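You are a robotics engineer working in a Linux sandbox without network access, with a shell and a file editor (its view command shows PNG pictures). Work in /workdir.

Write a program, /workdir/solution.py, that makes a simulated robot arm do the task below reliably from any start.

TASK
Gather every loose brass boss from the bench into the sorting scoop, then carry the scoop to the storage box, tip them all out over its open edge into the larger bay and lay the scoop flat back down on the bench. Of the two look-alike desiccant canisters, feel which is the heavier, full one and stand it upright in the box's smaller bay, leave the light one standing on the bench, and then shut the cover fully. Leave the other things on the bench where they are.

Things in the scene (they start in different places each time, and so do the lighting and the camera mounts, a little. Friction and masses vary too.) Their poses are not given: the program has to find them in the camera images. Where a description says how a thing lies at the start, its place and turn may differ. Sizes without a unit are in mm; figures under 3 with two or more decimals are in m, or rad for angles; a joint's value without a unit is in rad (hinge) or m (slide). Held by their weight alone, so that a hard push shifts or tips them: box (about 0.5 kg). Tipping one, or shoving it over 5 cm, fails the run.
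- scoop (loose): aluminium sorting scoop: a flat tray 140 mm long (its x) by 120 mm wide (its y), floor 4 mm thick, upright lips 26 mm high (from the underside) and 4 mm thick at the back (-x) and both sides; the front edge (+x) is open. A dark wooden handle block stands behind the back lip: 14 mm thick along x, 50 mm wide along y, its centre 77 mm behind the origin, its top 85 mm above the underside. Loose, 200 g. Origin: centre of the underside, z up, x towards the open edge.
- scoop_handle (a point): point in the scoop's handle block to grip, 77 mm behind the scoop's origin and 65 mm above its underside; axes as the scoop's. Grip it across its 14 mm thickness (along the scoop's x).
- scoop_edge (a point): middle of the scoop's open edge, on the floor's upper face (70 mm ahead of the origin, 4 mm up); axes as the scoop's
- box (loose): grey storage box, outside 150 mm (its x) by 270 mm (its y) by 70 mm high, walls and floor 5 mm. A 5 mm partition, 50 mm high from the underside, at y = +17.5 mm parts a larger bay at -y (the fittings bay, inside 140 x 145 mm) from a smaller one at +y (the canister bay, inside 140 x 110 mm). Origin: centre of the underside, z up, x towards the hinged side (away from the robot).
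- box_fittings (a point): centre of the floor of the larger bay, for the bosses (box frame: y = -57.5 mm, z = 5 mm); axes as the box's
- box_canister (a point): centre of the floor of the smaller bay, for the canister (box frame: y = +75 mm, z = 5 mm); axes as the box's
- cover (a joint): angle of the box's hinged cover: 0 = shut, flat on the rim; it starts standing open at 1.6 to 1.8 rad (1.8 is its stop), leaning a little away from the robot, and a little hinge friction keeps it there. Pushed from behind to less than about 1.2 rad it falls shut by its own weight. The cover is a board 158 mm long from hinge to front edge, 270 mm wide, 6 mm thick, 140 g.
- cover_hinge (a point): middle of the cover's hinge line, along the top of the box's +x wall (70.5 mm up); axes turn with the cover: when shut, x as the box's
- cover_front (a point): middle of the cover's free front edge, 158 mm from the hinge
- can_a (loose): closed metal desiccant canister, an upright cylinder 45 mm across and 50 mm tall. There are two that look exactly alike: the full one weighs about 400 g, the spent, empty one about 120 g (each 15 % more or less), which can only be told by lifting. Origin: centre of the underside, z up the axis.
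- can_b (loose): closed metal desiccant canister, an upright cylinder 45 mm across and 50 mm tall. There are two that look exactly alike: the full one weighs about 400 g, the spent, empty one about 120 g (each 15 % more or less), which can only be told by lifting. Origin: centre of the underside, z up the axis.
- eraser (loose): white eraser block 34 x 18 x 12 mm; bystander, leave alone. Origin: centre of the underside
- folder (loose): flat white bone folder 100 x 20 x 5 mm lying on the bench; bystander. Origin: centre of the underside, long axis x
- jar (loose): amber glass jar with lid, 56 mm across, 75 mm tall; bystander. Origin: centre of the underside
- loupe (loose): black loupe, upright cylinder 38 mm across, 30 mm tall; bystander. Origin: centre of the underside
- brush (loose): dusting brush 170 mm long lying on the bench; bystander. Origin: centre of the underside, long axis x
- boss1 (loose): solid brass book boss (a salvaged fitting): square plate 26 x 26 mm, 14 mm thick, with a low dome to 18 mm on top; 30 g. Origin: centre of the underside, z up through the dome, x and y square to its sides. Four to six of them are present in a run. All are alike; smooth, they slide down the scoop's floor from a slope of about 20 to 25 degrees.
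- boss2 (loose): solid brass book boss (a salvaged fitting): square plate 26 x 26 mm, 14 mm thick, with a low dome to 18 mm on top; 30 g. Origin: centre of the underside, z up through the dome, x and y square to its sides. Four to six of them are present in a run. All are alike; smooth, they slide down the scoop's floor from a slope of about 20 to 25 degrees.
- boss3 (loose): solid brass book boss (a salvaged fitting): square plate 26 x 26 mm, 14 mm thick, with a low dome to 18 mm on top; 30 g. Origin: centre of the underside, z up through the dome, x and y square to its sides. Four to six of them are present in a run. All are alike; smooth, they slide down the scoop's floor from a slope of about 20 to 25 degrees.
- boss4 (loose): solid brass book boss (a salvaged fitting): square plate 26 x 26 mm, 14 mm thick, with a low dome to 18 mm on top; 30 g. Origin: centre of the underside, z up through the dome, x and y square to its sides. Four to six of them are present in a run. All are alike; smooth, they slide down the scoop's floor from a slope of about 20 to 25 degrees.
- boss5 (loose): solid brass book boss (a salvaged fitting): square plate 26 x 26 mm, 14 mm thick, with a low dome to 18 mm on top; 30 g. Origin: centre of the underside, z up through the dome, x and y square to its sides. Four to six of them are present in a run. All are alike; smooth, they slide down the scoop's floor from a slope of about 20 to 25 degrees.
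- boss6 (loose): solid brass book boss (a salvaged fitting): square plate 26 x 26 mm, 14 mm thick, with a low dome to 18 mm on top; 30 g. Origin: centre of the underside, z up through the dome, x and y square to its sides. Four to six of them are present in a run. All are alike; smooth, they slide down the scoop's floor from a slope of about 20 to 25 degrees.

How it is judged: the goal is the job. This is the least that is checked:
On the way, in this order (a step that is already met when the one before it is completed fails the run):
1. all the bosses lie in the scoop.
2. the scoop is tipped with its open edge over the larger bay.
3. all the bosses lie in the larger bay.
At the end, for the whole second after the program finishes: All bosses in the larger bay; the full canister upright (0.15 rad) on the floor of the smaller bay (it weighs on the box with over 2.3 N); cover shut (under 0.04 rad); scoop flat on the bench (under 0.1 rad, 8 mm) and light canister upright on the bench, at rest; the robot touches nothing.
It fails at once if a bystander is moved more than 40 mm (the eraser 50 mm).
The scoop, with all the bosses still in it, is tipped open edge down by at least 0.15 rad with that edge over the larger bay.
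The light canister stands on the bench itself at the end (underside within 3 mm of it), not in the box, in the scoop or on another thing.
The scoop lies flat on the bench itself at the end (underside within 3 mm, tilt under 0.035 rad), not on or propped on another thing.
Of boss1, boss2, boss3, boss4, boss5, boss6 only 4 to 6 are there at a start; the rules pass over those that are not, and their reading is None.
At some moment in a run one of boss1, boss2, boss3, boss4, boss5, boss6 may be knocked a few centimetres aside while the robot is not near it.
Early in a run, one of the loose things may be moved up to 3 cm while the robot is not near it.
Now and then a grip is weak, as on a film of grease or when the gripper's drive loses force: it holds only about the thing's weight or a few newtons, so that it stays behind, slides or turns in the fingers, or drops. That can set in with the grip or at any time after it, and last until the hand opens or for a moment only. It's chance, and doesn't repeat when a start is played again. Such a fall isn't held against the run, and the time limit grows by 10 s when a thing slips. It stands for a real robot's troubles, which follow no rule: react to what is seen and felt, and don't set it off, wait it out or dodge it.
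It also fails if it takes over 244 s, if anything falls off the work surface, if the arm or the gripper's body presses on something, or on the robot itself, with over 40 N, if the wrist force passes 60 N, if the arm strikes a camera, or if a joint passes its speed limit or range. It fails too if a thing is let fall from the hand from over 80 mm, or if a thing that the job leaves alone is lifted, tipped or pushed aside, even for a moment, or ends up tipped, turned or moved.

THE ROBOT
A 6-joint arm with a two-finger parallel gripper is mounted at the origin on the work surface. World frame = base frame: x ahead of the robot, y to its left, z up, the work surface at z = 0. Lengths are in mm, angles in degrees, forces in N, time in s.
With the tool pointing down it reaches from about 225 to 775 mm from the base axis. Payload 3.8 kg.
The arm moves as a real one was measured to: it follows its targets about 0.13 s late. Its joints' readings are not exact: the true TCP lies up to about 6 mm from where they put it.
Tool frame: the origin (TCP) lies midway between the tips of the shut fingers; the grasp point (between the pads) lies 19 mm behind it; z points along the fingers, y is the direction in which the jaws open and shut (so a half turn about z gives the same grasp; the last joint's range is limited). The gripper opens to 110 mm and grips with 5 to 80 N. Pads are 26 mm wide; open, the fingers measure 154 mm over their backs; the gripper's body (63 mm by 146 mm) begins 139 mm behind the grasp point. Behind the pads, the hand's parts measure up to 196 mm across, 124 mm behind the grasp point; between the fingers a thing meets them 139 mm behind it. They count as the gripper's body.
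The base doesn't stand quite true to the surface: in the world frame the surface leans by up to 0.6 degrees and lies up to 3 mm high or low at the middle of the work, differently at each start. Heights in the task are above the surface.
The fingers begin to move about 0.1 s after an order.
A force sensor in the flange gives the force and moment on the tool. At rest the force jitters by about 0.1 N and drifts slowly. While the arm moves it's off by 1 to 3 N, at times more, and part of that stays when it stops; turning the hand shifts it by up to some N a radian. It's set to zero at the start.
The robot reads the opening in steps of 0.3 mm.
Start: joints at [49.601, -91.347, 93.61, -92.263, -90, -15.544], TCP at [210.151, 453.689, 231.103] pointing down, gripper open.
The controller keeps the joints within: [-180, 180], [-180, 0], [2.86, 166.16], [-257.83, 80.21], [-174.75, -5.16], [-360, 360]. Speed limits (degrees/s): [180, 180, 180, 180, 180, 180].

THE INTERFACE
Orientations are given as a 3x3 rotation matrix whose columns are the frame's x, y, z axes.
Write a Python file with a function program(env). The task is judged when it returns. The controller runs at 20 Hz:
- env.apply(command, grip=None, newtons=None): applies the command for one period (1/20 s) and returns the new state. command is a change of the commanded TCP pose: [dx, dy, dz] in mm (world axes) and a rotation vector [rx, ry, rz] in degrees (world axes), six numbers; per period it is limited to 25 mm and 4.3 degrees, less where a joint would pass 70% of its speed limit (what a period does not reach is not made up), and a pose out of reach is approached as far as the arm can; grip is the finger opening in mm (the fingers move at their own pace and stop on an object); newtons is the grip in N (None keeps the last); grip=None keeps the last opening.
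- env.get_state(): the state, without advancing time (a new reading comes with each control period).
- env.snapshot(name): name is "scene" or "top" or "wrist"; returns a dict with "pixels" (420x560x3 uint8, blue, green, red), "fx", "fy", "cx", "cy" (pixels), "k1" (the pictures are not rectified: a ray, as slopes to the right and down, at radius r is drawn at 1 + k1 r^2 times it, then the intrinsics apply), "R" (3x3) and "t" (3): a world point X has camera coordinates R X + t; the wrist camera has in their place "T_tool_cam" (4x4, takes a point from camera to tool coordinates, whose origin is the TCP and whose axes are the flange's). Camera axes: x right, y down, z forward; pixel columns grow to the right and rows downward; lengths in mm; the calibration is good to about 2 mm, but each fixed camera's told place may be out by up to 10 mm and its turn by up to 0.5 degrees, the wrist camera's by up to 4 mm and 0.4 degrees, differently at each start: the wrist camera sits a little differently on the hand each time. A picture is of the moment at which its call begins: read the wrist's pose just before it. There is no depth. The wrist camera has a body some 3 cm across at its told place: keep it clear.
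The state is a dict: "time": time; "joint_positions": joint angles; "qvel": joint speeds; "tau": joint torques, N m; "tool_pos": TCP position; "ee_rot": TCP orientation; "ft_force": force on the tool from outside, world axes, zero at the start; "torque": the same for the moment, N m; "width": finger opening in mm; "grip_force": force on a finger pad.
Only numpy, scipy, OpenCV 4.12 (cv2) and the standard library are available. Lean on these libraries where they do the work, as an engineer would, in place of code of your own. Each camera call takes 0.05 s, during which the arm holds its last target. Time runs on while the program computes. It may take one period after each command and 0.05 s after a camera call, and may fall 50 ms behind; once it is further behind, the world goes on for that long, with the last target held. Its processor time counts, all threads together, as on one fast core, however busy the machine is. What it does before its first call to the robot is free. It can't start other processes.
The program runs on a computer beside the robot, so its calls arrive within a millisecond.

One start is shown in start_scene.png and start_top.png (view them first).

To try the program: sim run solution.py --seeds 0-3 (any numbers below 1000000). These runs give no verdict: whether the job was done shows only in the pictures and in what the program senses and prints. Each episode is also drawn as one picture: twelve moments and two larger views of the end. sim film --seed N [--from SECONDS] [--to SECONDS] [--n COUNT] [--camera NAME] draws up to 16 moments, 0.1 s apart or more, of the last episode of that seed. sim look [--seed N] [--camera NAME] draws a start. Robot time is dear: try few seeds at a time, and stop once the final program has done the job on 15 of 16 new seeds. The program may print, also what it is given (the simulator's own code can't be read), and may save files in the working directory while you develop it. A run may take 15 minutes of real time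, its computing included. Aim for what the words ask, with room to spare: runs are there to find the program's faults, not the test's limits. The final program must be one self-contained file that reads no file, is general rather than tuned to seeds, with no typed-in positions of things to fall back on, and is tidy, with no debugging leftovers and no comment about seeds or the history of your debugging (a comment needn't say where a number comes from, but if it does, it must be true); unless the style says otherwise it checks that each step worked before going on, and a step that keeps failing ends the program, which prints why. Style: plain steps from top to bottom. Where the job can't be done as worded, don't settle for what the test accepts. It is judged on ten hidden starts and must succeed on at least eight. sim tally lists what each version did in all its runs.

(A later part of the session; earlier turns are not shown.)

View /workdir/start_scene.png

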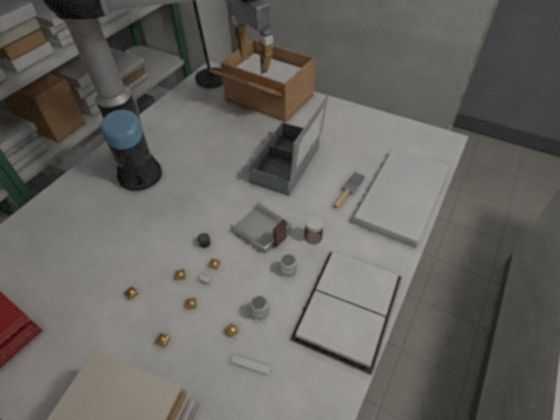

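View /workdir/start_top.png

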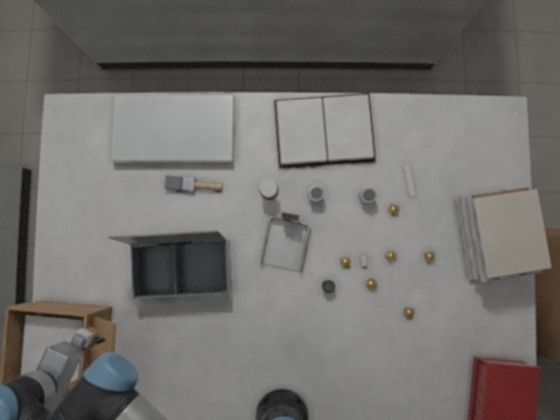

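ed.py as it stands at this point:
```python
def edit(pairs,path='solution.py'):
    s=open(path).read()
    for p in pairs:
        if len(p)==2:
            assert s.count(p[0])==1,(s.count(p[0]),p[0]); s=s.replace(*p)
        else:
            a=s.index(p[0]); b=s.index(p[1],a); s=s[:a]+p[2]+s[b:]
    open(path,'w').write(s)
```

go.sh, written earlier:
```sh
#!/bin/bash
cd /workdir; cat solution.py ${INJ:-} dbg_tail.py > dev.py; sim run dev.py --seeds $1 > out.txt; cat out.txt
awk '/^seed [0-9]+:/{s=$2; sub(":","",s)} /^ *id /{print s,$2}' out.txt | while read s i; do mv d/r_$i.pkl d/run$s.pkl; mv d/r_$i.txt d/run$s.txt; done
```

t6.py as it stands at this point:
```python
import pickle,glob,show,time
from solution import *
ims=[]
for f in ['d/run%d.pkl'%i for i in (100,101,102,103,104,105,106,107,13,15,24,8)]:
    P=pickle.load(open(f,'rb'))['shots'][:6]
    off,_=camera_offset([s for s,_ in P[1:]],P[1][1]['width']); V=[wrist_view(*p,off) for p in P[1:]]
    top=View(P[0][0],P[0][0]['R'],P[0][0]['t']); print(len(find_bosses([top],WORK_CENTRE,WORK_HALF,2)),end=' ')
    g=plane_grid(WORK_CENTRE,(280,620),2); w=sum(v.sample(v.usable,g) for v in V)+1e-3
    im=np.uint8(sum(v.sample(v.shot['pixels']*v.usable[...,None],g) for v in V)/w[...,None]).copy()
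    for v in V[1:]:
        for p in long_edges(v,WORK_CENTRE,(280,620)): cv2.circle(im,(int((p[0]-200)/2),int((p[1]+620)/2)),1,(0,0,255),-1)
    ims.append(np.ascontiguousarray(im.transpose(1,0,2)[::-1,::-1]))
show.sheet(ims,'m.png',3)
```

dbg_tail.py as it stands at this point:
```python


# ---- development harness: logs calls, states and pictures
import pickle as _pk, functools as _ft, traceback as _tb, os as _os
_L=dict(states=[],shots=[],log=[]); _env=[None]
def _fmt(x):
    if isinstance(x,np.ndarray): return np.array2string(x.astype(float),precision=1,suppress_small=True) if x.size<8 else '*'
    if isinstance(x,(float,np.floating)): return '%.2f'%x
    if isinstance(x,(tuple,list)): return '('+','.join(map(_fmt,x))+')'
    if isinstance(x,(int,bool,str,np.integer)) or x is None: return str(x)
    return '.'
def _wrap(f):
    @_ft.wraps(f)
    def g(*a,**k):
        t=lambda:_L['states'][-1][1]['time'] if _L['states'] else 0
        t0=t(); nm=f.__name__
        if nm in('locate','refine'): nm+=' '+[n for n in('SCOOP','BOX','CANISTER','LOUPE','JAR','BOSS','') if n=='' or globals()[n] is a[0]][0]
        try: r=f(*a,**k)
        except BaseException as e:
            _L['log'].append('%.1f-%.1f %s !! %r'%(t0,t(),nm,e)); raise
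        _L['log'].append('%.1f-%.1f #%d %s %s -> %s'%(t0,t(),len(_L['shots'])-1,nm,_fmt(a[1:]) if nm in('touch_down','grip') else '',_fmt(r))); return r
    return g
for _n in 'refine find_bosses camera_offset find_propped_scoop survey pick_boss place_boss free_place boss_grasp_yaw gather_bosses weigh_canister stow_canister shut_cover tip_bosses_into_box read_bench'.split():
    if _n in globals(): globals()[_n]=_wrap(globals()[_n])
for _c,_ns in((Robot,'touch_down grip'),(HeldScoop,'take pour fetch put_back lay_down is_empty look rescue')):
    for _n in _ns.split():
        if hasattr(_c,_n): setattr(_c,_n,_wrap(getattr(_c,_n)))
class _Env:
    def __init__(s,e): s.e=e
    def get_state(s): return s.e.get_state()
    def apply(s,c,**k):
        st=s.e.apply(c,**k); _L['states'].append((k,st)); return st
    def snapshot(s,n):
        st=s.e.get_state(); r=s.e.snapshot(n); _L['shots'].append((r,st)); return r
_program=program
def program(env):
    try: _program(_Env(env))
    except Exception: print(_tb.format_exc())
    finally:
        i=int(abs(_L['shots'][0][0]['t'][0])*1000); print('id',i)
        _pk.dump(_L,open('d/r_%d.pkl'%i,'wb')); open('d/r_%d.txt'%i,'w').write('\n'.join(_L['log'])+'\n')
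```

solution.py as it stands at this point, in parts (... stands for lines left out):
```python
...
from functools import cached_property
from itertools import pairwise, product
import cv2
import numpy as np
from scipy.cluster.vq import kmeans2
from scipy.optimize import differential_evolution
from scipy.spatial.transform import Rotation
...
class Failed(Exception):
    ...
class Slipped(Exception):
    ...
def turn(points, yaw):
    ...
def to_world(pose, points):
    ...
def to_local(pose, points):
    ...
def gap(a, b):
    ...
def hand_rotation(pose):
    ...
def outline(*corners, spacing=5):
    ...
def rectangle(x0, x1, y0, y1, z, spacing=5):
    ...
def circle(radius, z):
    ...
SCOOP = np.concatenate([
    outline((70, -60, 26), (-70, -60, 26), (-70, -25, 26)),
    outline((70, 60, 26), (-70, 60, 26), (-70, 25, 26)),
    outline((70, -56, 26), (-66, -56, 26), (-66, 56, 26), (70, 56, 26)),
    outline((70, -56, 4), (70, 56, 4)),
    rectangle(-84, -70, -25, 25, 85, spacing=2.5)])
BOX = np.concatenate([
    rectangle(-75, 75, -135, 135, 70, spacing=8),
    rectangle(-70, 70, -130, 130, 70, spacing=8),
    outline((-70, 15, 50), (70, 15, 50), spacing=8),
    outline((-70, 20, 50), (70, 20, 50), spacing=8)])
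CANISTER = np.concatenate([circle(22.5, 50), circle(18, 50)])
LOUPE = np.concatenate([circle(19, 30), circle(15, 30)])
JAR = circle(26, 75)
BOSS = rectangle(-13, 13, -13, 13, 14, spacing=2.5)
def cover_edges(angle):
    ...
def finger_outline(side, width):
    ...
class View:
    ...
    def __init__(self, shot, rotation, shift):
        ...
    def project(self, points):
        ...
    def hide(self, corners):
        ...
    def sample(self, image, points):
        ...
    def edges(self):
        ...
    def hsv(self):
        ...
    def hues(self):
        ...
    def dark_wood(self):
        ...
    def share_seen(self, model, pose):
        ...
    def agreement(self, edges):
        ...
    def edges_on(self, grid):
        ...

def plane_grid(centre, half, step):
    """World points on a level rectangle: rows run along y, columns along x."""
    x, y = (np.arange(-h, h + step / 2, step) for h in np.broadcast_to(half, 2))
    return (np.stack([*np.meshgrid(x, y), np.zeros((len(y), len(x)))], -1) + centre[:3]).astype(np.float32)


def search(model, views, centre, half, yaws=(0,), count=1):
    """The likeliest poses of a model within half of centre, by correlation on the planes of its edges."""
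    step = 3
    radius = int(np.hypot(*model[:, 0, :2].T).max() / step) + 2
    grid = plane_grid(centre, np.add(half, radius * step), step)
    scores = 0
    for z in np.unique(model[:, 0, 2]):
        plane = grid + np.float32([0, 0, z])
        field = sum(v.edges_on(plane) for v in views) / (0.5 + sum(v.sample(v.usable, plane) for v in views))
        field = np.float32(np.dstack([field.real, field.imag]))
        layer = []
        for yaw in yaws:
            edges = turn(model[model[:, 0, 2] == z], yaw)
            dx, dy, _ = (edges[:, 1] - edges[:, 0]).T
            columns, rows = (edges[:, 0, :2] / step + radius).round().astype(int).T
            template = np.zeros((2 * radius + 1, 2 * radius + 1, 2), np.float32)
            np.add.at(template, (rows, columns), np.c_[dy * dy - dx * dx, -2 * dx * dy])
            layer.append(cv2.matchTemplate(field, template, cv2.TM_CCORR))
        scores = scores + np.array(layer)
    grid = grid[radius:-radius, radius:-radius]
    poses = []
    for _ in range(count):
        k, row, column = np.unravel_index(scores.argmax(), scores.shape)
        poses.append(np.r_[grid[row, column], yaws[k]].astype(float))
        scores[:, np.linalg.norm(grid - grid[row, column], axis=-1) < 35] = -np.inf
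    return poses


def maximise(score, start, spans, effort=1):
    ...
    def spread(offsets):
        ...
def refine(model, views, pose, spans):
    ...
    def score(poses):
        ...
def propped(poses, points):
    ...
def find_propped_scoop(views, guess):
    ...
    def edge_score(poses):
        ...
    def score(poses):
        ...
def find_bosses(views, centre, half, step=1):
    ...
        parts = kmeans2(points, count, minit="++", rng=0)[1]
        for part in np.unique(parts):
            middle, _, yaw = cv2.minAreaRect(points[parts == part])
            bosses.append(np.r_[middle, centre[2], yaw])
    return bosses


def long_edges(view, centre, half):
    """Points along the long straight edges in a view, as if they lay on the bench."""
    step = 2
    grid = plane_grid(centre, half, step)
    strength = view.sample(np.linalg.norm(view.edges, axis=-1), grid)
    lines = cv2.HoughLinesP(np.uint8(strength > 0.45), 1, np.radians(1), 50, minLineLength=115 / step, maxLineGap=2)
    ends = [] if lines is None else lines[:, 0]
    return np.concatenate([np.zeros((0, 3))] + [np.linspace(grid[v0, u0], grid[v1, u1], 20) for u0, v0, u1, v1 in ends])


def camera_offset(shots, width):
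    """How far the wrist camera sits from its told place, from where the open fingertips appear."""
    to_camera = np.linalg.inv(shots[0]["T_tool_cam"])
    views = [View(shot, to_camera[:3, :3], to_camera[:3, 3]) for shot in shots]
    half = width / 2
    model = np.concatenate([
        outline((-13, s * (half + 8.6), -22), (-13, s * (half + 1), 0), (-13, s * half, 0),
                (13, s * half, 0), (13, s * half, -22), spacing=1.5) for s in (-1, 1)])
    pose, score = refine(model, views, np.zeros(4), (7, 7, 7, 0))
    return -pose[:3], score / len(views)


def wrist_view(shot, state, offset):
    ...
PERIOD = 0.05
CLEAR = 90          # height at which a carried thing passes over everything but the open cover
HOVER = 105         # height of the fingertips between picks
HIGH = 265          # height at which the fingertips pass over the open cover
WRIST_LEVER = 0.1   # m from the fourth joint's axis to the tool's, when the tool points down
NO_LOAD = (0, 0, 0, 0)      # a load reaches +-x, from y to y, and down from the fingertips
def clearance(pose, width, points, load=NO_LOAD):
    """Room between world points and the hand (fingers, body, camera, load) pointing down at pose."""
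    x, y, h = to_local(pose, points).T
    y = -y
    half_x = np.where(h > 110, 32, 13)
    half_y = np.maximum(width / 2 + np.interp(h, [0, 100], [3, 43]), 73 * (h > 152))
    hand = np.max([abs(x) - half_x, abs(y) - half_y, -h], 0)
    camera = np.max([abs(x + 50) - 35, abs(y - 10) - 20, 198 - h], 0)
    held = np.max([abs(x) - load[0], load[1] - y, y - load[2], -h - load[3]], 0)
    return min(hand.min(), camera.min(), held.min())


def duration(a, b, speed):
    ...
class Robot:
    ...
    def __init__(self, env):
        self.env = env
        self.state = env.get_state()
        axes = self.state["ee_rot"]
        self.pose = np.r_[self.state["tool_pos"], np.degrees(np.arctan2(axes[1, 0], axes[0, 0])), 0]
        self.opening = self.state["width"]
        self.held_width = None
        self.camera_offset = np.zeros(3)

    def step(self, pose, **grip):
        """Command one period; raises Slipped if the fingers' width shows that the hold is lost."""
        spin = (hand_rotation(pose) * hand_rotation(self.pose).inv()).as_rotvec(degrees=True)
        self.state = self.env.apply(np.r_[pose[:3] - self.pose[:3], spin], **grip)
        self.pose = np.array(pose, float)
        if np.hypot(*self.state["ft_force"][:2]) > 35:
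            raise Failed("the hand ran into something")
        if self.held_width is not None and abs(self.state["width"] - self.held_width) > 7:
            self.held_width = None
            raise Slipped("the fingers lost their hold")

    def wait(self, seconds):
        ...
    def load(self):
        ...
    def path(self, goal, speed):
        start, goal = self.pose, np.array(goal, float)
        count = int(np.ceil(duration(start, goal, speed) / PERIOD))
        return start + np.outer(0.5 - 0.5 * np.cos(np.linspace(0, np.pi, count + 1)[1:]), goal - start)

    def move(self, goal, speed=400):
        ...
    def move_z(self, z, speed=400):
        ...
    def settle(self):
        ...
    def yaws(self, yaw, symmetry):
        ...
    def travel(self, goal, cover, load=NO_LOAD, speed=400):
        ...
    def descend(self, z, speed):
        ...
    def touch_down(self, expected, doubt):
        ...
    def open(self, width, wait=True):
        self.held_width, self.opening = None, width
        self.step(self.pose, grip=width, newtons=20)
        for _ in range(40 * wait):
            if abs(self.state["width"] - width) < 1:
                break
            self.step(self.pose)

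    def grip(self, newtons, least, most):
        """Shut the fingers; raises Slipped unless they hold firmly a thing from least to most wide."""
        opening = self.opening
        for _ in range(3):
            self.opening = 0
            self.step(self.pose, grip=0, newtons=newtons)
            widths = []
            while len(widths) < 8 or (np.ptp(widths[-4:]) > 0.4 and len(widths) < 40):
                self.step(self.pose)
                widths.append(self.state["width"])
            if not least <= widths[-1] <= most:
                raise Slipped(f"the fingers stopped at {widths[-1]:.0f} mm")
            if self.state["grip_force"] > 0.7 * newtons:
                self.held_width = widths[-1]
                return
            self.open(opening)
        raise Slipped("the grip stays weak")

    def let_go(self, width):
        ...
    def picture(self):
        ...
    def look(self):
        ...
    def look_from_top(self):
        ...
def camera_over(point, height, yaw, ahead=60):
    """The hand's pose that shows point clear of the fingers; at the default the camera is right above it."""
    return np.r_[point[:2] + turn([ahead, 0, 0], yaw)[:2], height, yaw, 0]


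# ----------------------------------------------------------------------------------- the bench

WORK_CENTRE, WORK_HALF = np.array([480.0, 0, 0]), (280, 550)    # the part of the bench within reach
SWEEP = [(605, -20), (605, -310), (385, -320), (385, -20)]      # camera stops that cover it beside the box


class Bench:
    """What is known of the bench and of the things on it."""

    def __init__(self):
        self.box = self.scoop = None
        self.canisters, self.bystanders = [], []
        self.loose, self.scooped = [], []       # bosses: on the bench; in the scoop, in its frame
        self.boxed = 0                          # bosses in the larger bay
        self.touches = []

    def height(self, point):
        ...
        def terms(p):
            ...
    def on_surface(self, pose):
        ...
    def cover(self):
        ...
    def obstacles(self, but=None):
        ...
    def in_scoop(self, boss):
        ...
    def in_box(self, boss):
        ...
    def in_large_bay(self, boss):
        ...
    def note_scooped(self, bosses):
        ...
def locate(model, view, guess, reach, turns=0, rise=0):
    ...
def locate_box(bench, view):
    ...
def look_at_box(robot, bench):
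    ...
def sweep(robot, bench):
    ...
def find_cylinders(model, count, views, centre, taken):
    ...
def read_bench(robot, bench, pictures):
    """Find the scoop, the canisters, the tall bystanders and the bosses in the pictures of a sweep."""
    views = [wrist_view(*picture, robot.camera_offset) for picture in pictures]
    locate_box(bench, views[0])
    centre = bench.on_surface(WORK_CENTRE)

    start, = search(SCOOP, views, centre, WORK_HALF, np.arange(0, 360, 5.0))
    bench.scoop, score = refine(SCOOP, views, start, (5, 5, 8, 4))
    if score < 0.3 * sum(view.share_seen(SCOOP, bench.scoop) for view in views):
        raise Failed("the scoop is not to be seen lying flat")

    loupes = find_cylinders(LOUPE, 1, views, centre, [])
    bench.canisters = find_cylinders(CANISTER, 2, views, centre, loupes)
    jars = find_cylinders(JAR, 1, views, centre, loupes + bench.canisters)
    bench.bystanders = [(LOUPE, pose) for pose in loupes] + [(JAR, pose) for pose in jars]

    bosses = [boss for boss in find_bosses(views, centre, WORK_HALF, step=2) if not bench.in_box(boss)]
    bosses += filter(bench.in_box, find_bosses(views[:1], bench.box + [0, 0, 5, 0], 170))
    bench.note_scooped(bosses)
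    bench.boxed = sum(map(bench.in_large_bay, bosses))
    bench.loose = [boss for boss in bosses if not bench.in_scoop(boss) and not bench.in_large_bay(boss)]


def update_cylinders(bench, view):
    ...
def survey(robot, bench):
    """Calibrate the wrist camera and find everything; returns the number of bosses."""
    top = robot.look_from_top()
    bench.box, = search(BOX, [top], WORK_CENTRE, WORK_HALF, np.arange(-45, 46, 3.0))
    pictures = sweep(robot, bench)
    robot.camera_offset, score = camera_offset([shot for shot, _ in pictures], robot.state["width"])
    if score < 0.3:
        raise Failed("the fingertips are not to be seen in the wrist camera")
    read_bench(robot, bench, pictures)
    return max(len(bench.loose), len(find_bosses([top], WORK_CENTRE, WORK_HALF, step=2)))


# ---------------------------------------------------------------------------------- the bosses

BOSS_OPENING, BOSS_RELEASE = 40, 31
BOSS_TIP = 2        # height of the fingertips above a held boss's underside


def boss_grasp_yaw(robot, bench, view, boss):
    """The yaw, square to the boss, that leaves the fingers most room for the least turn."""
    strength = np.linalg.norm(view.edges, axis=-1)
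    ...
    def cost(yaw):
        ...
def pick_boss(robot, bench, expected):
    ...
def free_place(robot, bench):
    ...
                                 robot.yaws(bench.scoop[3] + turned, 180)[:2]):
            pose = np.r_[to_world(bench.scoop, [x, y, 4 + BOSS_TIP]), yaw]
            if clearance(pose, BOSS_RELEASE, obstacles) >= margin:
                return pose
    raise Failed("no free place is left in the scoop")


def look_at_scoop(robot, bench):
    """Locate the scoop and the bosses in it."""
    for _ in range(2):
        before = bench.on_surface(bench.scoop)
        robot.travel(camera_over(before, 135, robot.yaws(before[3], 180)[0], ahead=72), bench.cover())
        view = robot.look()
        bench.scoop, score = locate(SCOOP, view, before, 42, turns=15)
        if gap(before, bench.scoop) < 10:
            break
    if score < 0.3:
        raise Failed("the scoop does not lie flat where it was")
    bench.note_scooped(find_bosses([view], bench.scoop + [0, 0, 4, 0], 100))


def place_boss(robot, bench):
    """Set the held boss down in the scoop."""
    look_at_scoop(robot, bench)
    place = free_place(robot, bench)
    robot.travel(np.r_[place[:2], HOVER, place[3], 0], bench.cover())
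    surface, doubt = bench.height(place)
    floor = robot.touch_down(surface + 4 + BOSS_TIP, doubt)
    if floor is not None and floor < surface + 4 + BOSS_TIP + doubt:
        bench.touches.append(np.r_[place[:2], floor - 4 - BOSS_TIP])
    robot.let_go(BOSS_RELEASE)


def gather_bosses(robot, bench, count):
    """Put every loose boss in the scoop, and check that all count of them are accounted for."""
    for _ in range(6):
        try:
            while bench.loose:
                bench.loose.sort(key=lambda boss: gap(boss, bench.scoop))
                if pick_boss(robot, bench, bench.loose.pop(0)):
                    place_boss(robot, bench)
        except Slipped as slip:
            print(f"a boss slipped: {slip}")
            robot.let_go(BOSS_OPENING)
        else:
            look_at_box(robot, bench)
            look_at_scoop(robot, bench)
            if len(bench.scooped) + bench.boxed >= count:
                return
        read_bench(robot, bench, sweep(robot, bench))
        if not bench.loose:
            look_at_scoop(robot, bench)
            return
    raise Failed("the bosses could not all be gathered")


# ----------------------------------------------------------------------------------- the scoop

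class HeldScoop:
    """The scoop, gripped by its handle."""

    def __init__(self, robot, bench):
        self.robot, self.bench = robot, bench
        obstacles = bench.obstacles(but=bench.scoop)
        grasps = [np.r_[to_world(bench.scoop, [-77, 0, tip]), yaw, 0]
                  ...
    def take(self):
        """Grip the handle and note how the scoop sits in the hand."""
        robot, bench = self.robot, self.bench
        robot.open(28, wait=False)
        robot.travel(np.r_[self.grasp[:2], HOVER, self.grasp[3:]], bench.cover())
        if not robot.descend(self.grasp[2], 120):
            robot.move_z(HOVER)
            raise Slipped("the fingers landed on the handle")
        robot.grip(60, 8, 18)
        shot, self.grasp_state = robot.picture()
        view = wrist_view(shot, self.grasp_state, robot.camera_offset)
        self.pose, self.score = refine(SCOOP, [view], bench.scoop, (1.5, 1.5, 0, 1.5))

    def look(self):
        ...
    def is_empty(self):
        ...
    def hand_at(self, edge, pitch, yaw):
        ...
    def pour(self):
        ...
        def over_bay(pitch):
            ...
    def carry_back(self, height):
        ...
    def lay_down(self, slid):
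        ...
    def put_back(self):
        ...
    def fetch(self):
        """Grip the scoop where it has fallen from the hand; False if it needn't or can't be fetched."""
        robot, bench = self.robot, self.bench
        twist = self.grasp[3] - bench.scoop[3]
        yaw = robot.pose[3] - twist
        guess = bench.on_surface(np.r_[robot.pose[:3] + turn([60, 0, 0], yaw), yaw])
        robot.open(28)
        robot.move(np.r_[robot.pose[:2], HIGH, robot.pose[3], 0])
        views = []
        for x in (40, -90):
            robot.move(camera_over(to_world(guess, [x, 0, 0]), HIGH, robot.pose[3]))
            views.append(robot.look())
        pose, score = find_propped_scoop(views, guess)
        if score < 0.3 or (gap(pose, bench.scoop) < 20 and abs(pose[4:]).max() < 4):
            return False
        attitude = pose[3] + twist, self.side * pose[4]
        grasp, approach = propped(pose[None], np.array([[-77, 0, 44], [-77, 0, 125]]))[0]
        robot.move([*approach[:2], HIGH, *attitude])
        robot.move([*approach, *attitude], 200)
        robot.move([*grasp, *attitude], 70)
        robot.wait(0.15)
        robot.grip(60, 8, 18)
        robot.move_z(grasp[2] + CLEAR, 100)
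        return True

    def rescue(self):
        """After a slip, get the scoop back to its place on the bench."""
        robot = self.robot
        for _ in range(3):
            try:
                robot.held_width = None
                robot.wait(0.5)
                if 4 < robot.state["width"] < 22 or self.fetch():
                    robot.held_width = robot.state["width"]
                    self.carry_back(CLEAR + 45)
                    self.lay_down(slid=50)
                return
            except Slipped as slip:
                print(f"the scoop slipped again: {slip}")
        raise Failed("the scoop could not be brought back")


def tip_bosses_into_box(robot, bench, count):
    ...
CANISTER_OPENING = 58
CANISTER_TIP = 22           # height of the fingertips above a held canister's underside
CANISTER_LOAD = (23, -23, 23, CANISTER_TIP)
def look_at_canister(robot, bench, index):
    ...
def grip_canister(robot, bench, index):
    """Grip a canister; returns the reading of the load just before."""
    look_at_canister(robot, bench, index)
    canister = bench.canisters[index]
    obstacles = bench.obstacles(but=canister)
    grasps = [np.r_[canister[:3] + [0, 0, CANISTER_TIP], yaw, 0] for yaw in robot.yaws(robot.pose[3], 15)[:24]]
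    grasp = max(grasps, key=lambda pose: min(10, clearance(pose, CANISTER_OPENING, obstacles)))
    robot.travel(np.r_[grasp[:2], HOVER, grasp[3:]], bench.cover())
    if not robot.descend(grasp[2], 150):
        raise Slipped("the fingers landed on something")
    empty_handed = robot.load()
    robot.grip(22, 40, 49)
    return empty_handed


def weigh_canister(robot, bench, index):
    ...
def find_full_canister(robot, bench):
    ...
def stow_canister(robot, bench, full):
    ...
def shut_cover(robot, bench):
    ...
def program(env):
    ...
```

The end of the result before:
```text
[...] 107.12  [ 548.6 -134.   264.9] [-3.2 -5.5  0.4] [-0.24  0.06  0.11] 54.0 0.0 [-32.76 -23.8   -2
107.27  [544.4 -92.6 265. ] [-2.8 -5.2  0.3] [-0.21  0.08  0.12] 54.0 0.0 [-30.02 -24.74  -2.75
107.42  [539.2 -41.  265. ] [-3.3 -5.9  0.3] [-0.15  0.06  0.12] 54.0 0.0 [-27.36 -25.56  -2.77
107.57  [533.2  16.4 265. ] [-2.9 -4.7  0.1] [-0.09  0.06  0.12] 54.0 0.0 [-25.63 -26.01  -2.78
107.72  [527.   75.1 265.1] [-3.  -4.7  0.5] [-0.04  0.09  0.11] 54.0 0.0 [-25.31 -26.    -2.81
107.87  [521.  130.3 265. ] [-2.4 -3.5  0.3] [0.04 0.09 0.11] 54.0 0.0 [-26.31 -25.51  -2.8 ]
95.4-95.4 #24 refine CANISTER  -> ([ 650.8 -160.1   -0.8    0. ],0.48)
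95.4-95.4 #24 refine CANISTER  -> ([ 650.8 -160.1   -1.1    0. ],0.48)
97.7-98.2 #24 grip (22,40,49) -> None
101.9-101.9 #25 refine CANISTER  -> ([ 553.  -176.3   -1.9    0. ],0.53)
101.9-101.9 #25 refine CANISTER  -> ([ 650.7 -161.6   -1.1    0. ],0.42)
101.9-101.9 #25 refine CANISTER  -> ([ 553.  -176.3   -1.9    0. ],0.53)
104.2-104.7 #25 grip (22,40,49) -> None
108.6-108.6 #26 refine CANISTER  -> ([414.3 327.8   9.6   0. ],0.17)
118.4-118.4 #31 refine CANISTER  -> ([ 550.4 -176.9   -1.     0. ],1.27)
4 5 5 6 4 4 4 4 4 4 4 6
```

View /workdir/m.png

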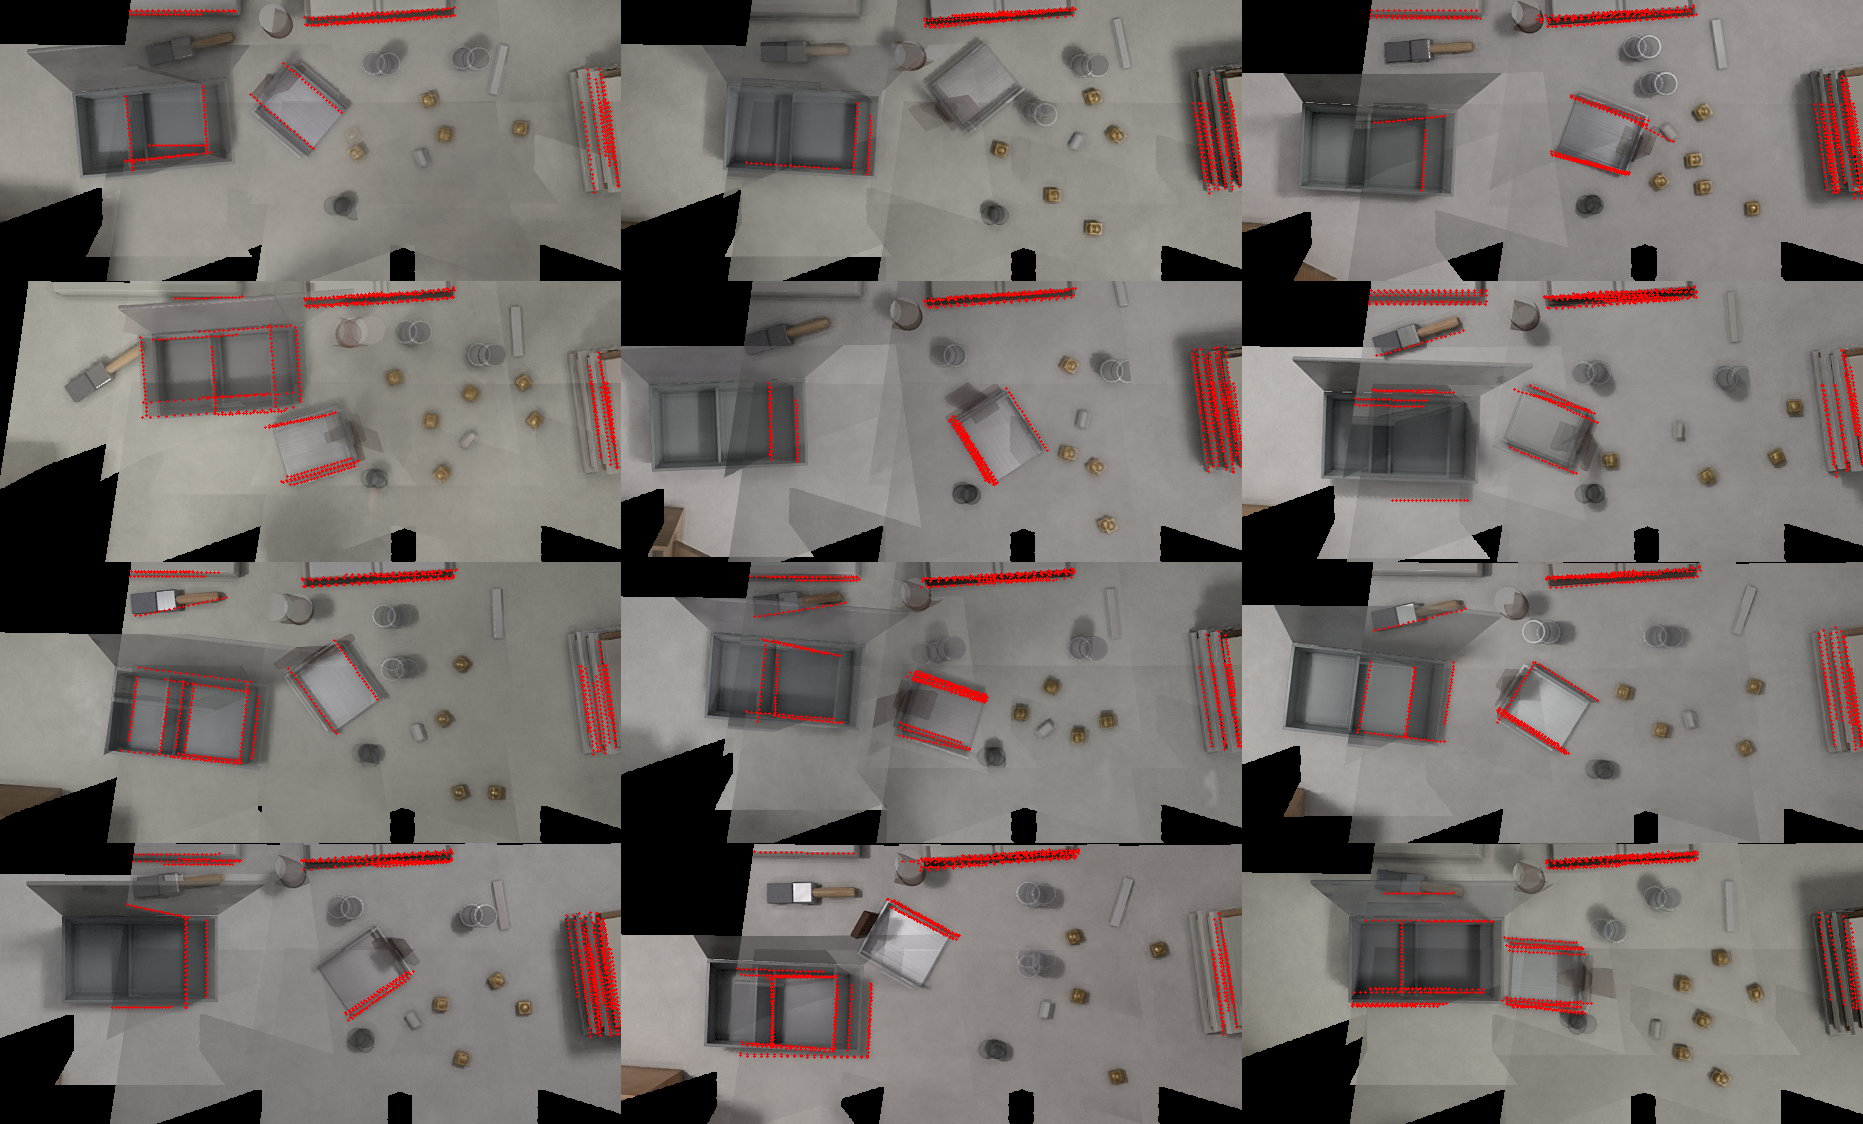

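```bash
cd /workdir; python3 - <<'E'
from ed import edit
edit([
("np.uint8(strength > 0.45), 1, np.radians(1), 50, minLineLength=115 / step, maxLineGap=2)","np.uint8(strength > 0.3), 1, np.radians(1), 50, minLineLength=120 / step, maxLineGap=2)"),
("        self.held_width = None\n        self.camera_offset","        self.hold = None        # the least and most that the fingers' width may be while they hold a thing\n        self.camera_offset"),
('''        if self.held_width is not None and abs(self.state["width"] - self.held_width) > 7:
            self.held_width = None
''','''        if self.hold and not self.hold[0] <= self.state["width"] <= self.hold[1]:
            self.hold = None
'''),
("self.held_width, self.opening = None, width","self.hold, self.opening = None, width"),
("self.held_width = widths[-1]","self.hold = least, most"),
("                robot.held_width = None\n","                robot.hold = None\n"),
('''                if 4 < robot.state["width"] < 22 or self.fetch():
                    robot.held_width = robot.state["width"]
''','''                if HANDLE_WIDTHS[0] <= robot.state["width"] <= HANDLE_WIDTHS[1] or self.fetch():
                    robot.hold = HANDLE_WIDTHS
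'''),
('''        robot.grip(60, 8, 18)
        shot''','''        robot.grip(60, *HANDLE_WIDTHS)
        shot'''),
("robot.grip(60, 8, 18)","robot.grip(60, *HANDLE_WIDTHS)"),
("class HeldScoop:","HANDLE_WIDTHS = 5, 22       # the fingers' widths between which they have the handle\n\n\nclass HeldScoop:"),
("robot.grip(22, 40, 49)","robot.grip(22, 34, 52)"),
("        self.touches = []\n","        self.furniture = None                   # points taken as the tops of books and the like\n        self.touches = []\n"),
('''    return max(len(bench.loose), len(find_bosses([top], WORK_CENTRE, WORK_HALF, step=2)))
''','''    edges = np.concatenate([long_edges(wrist_view(*picture, robot.camera_offset), WORK_CENTRE, np.add(WORK_HALF, 70))
                            for picture in pictures[1:]])
    edges = edges[(gap(edges.T, bench.scoop) > 180) & (gap(edges.T, bench.box) > 280)]
    bench.furniture = edges + [0, 0, FURNITURE_TOP]
    count = max(len(bench.loose), len(find_bosses([top], WORK_CENTRE, WORK_HALF, step=2)))
    if not count:
        raise Failed("no boss is to be seen")
    return count
'''),
("class Bench:","FURNITURE_TOP = 150         # height assumed for whatever has long edges and is not part of the job\n\n\nclass Bench:"),
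("# camera stops that cover it beside the box\n\n\n","# camera stops that cover it beside the box\n"),
("    return min(hand.min(), camera.min(), held.min())","    return np.min([hand, camera, held], initial=np.inf)"),
('BOSS_OPENING, BOSS_RELEASE','def look_at_scoop','''BOSS_OPENING = 40
BOSS_TIP = 2        # height of the fingertips above a held boss's underside


def boss_grasp(robot, bench, view, boss):
    """The yaw and opening that leave the fingers most room: square to the boss unless space is short."""
    strength = np.linalg.norm(view.edges, axis=-1)
    obstacles = bench.obstacles()
    options = []
    for square, skew in product(robot.yaws(boss[3], 90)[:4], (0, -15, 15, -30, 30, 45)):
        pose = np.r_[boss[:3], square + skew]
        opening = BOSS_OPENING + 10 * abs(np.sin(np.radians(2 * skew)))
        x, y = np.meshgrid(np.arange(-17, 18, 2), np.outer((-1, 1), opening / 2 + np.arange(-1, 18, 2)))
        under_fingers = to_world(pose, np.stack([x, y, np.full(x.shape, 8)], -1))
        cost = (40 * np.mean(view.sample(strength, under_fingers) > 0.4)
                + 2 * max(0, 6 - clearance(pose, opening, obstacles))
                + 0.7 * max(0, 30 - clearance(pose, opening, bench.furniture))
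                + (5 + abs(skew) / 10 if skew else 0) + abs(pose[3] - robot.pose[3]) / 90)
        options.append((cost, pose[3], opening))
    return min(options)[1:]


def look_at_boss(robot, bench, expected):
    """Hover over expected; returns the view and the loose boss nearest to expected, or None."""
    cramped = np.any(gap(bench.furniture.T, expected) < 140)
    height = FURNITURE_TOP + 15 if cramped else HOVER
    robot.move_z(max(height, robot.pose[2]))
    robot.travel(camera_over(expected, height, robot.yaws(expected[3], 90)[0], ahead=35), bench.cover())
    view = robot.look()
    update_cylinders(bench, view)
    near = [boss for boss in find_bosses([view], bench.on_surface(expected), 120)
            if gap(boss, expected) < 95 and not bench.in_large_bay(boss) and not bench.in_scoop(boss)]
    return view, min(near, key=lambda boss: gap(boss, expected), default=None)


def pick_boss(robot, bench, expected):
    """Pick up the loose boss nearest to expected; False if none lies there."""
    robot.open(BOSS_OPENING, wait=False)
    view, boss = look_at_boss(robot, bench, expected)
    if boss is not None and gap(boss, expected) > 15:
        view, boss = look_at_boss(robot, bench, boss)
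    if boss is None:
        return False
    boss, _ = refine(BOSS, [view], boss, (2, 2, 0, 8))
    yaw, opening = boss_grasp(robot, bench, view, boss)
    hover = robot.pose[2]
    robot.open(opening, wait=False)
    robot.travel([*boss[:2], hover, yaw, 0], bench.cover())

    level, doubt = bench.height(boss)
    on_a_floor = bench.in_box(boss) or (abs(to_local(bench.scoop, boss)[:2]) < (95, 60)).all()
    doubt += 5 * on_a_floor
    surface = robot.touch_down(level, doubt)
    if surface is None or surface > level + doubt + 3:
        raise Slipped("the fingers did not come down on the bench beside it")
    if not on_a_floor:
        bench.touches.append(np.r_[boss[:2], surface])
    robot.move_z(surface + BOSS_TIP)
    robot.grip(20, 10, 42)
    robot.move_z(hover)
    return True


def free_place(robot, bench, release):
    """A free place for the held boss, as far back in the scoop as may be: the hand's (x, y, z, yaw)."""
    neighbours = [to_world(bench.scoop, to_world(boss, BOSS[:, 0])) for boss in bench.scooped]
    obstacles = np.concatenate([bench.obstacles(), *neighbours])
    obstacles = obstacles[gap(obstacles.T, bench.scoop) < 170]
    reach = 19 if robot.state["width"] > 27 else 13      # a boss held askew juts out further
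    for margin, turned in product((4, 1.5), (0, 90)):
        yaws = robot.yaws(bench.scoop[3] + turned, 180)[:2]
        for x, y, yaw in product(range(-47, 46, 4), (24, -24, 36, -36, 16, -16, 8, -8, 0), yaws):
            pose = np.r_[to_world(bench.scoop, [x, y, 4 + BOSS_TIP]), yaw]
            if clearance(pose, release, obstacles, (reach, -reach, reach, BOSS_TIP)) >= margin:
                return pose
    raise Failed("no free place is left in the scoop")


'''),
('''    place = free_place(robot, bench)
''','''    release = robot.state["width"] + 7
    place = free_place(robot, bench, release)
'''),
("robot.let_go(BOSS_RELEASE)","robot.let_go(release)"),
('''            print(f"a boss slipped: {slip}")
            robot.let_go(BOSS_OPENING)
''','''            print(f"a boss was lost: {slip}")
            robot.let_go(BOSS_OPENING)
            robot.move_z(HIGH)
'''),
('''        start, goal = self.pose, np.array(goal, float)
        count =''','''        start, goal = self.pose, np.array(goal, float)
        if np.allclose(start, goal):
            return [goal]
        count ='''),
])
E
sed -i 's/boss_grasp_yaw/boss_grasp/' dbg_tail.py; python3 - <<'E'
import pickle
from solution import *
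for i in (100,101,102,103,104,105,106,107,13,15,24,8,7,0):
    L=pickle.load(open('d/run%d.pkl'%i,'rb')); P=L['shots'][:6]
    off,_=camera_offset([s for s,_ in P[1:]],P[1][1]['width'])
    g=lambda n:np.array([l for l in L['log'] if 'refine '+n in l][0].split('[')[1].split(']')[0].split(),float)
    e=np.concatenate([long_edges(wrist_view(*p,off),WORK_CENTRE,np.add(WORK_HALF,70)) for p in P[2:]])
    e=e[(gap(e.T,g('SCOOP'))>180)&(gap(e.T,g('BOX'))>280)]
    m=e[(e[:,0]<690)&(e[:,1]<-100)]; print(i,len(e),m[np.argsort(-m[:,1])[:2],:2].tolist(), m[:,0].min(),m[:,0].max())
E
./go.sh 103,28,12 | grep -v -E "printed|drawn| id "; grep -h boss_grasp d/run{103,28,12}.txt
```

```text
100 533 [[556.0, -524.0], [546.3157958984375, -525.4736938476562]] 372.0 556.0
101 144 [[594.0, -490.0], [596.0, -492.0]] 592.0 620.0
102 518 [[592.0, -482.0], [588.0, -482.0]] 358.0 630.0
seed 103: ran (138.38 s, 5.28 s of it while the program computed)
  peaks (forces smoothed over 0.04 s; joint_speed as a share of its limit): {'wrist_N': 15.25, 'joint_speed': 0.56}
    the canisters weigh 1.4 N and 3.8 N
    done: 6 bosses and the full canister are in the box, and the cover is shut
seed 28: ran (124.93 s, 3.03 s of it while the program computed)
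  peaks (forces smoothed over 0.04 s; joint_speed as a share of its limit): {'wrist_N': 15.01, 'joint_speed': 0.57}
    the canisters weigh 4.8 N and 1.3 N
    done: 5 bosses and the full canister are in the box, and the cover is shut
seed 12: ran (125.07 s, 2.98 s of it while the program computed)
  peaks (forces smoothed over 0.04 s; joint_speed as a share of its limit): {'wrist_N': 13.32, 'joint_speed': 0.62}
    the canisters weigh 1.5 N and 4.9 N
    done: 5 bosses and the full canister are in the box, and the cover is shut
3 run
12.1-12.1 #6 boss_grasp  -> (-155.99,40.00)
22.8-22.8 #8 boss_grasp  -> (-97.10,40.00)
31.4-31.4 #10 boss_grasp  -> (-43.85,40.00)
40.6-40.6 #12 boss_grasp  -> (-35.86,40.00)
50.8-50.8 #14 boss_grasp  -> (-56.26,40.00)
62.8-62.8 #17 boss_grasp  -> (-80.22,50.00)
11.6-11.6 #6 boss_grasp  -> (-206.55,40.00)
22.2-22.2 #8 boss_grasp  -> (-263.22,40.00)
32.2-32.2 #11 boss_grasp  -> (-284.88,40.00)
42.4-42.4 #13 boss_grasp  -> (-255.39,40.00)
53.0-53.0 #15 boss_grasp  -> (-213.80,40.00)
12.3-12.3 #6 boss_grasp  -> (-127.91,40.00)
22.5-22.5 #8 boss_grasp  -> (-174.89,40.00)
32.9-32.9 #10 boss_grasp  -> (-254.03,40.00)
43.9-43.9 #12 boss_grasp  -> (-255.44,40.00)
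55.3-55.3 #14 boss_grasp  -> (-74.68,40.00)
Traceback (most recent call last):
  File "<stdin>", line 9, in <module>
ValueError: zero-size array to reduction operation minimum which has no identity
```

```bash
cd /workdir; python3 - <<'E'
from ed import edit
edit([
('def long_edges(','def camera_offset(','''def long_edges(views, centre, half):
    """Points of the bench's plane on which the views show a straight edge at least 140 mm long."""
    step, radius = 3, 24
    grid = plane_grid(centre, half, step)
    field = edge_field(views, grid)
    found = np.zeros(grid.shape[:2], np.uint8)
    for yaw in range(0, 180, 2):
        strength = -(field * np.exp(-2j * np.radians(yaw))).real
        end = turn([radius, 0, 0], yaw)[:2].round().astype(int)
        line = cv2.line(np.zeros((2 * radius + 1,) * 2, np.uint8), radius - end, radius + end, 1)
        found |= cv2.morphologyEx(np.uint8(strength > 0.07), cv2.MORPH_OPEN, line, borderValue=0)
    return grid[found > 0]


'''),
('def search(','''def edge_field(views, grid):
    """The views' mean edges on a horizontal grid."""
    return sum(view.edges_on(grid) for view in views) / (0.5 + sum(view.sample(view.usable, grid) for view in views))


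def search('''),
('''        plane = grid + np.float32([0, 0, z])
        field = sum(v.edges_on(plane) for v in views) / (0.5 + sum(v.sample(v.usable, plane) for v in views))
''','''        field = edge_field(views, grid + np.float32([0, 0, z]))
'''),
('''    edges = np.concatenate([long_edges''','''    edges = edges[''','''    views = [wrist_view(*picture, robot.camera_offset) for picture in pictures]
    edges = long_edges(views, WORK_CENTRE, np.add(WORK_HALF, 70))
'''),
])
E
cat > t6.py <<'E'
import pickle,glob,show,time
from solution import *
ims=[]
for i in (100,101,102,103,104,105,106,107,13,15,24,8,7,0,28,12,11,31):
    L=pickle.load(open('d/run%d.pkl'%i,'rb')); P=L['shots'][:6]
    off,_=camera_offset([s for s,_ in P[1:]],P[1][1]['width']); V=[wrist_view(*p,off) for p in P[1:]]
    g=plane_grid(WORK_CENTRE,(280,620),2); w=sum(v.sample(v.usable,g) for v in V)+1e-3
    im=np.uint8(sum(v.sample(v.shot['pixels']*v.usable[...,None],g) for v in V)/w[...,None]).copy()
    G=lambda n:np.array([l for l in L['log'] if 'refine '+n in l][0].split('[')[1].split(']')[0].split(),float)
    t=time.process_time(); e=long_edges(V,WORK_CENTRE,np.add(WORK_HALF,70)); t=time.process_time()-t
    e=e[(gap(e.T,G('SCOOP'))>180)&(gap(e.T,G('BOX'))>280)]; print(len(e),round(t,2),end='; ')
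    for p in e: cv2.circle(im,(int((p[0]-200)/2),int((p[1]+620)/2)),0,(0,0,255),-1)
    ims.append(np.ascontiguousarray(im.transpose(1,0,2)[::-1,::-1]))
show.sheet(ims,'m.png',3)
E
python3 t6.py
```

View /workdir/m.png

```text
3812 0.08; 3377 0.07; 4619 0.08; 3548 0.08; 4547 0.08; 4072 0.08; 4194 0.08; 3427 0.08; 3758 0.08; 4343 0.08; 4166 0.08; 4157 0.08; 3265 0.08; 3292 0.08; 4118 0.08; 3928 0.08; 3697 0.08; 2758 0.08;
```

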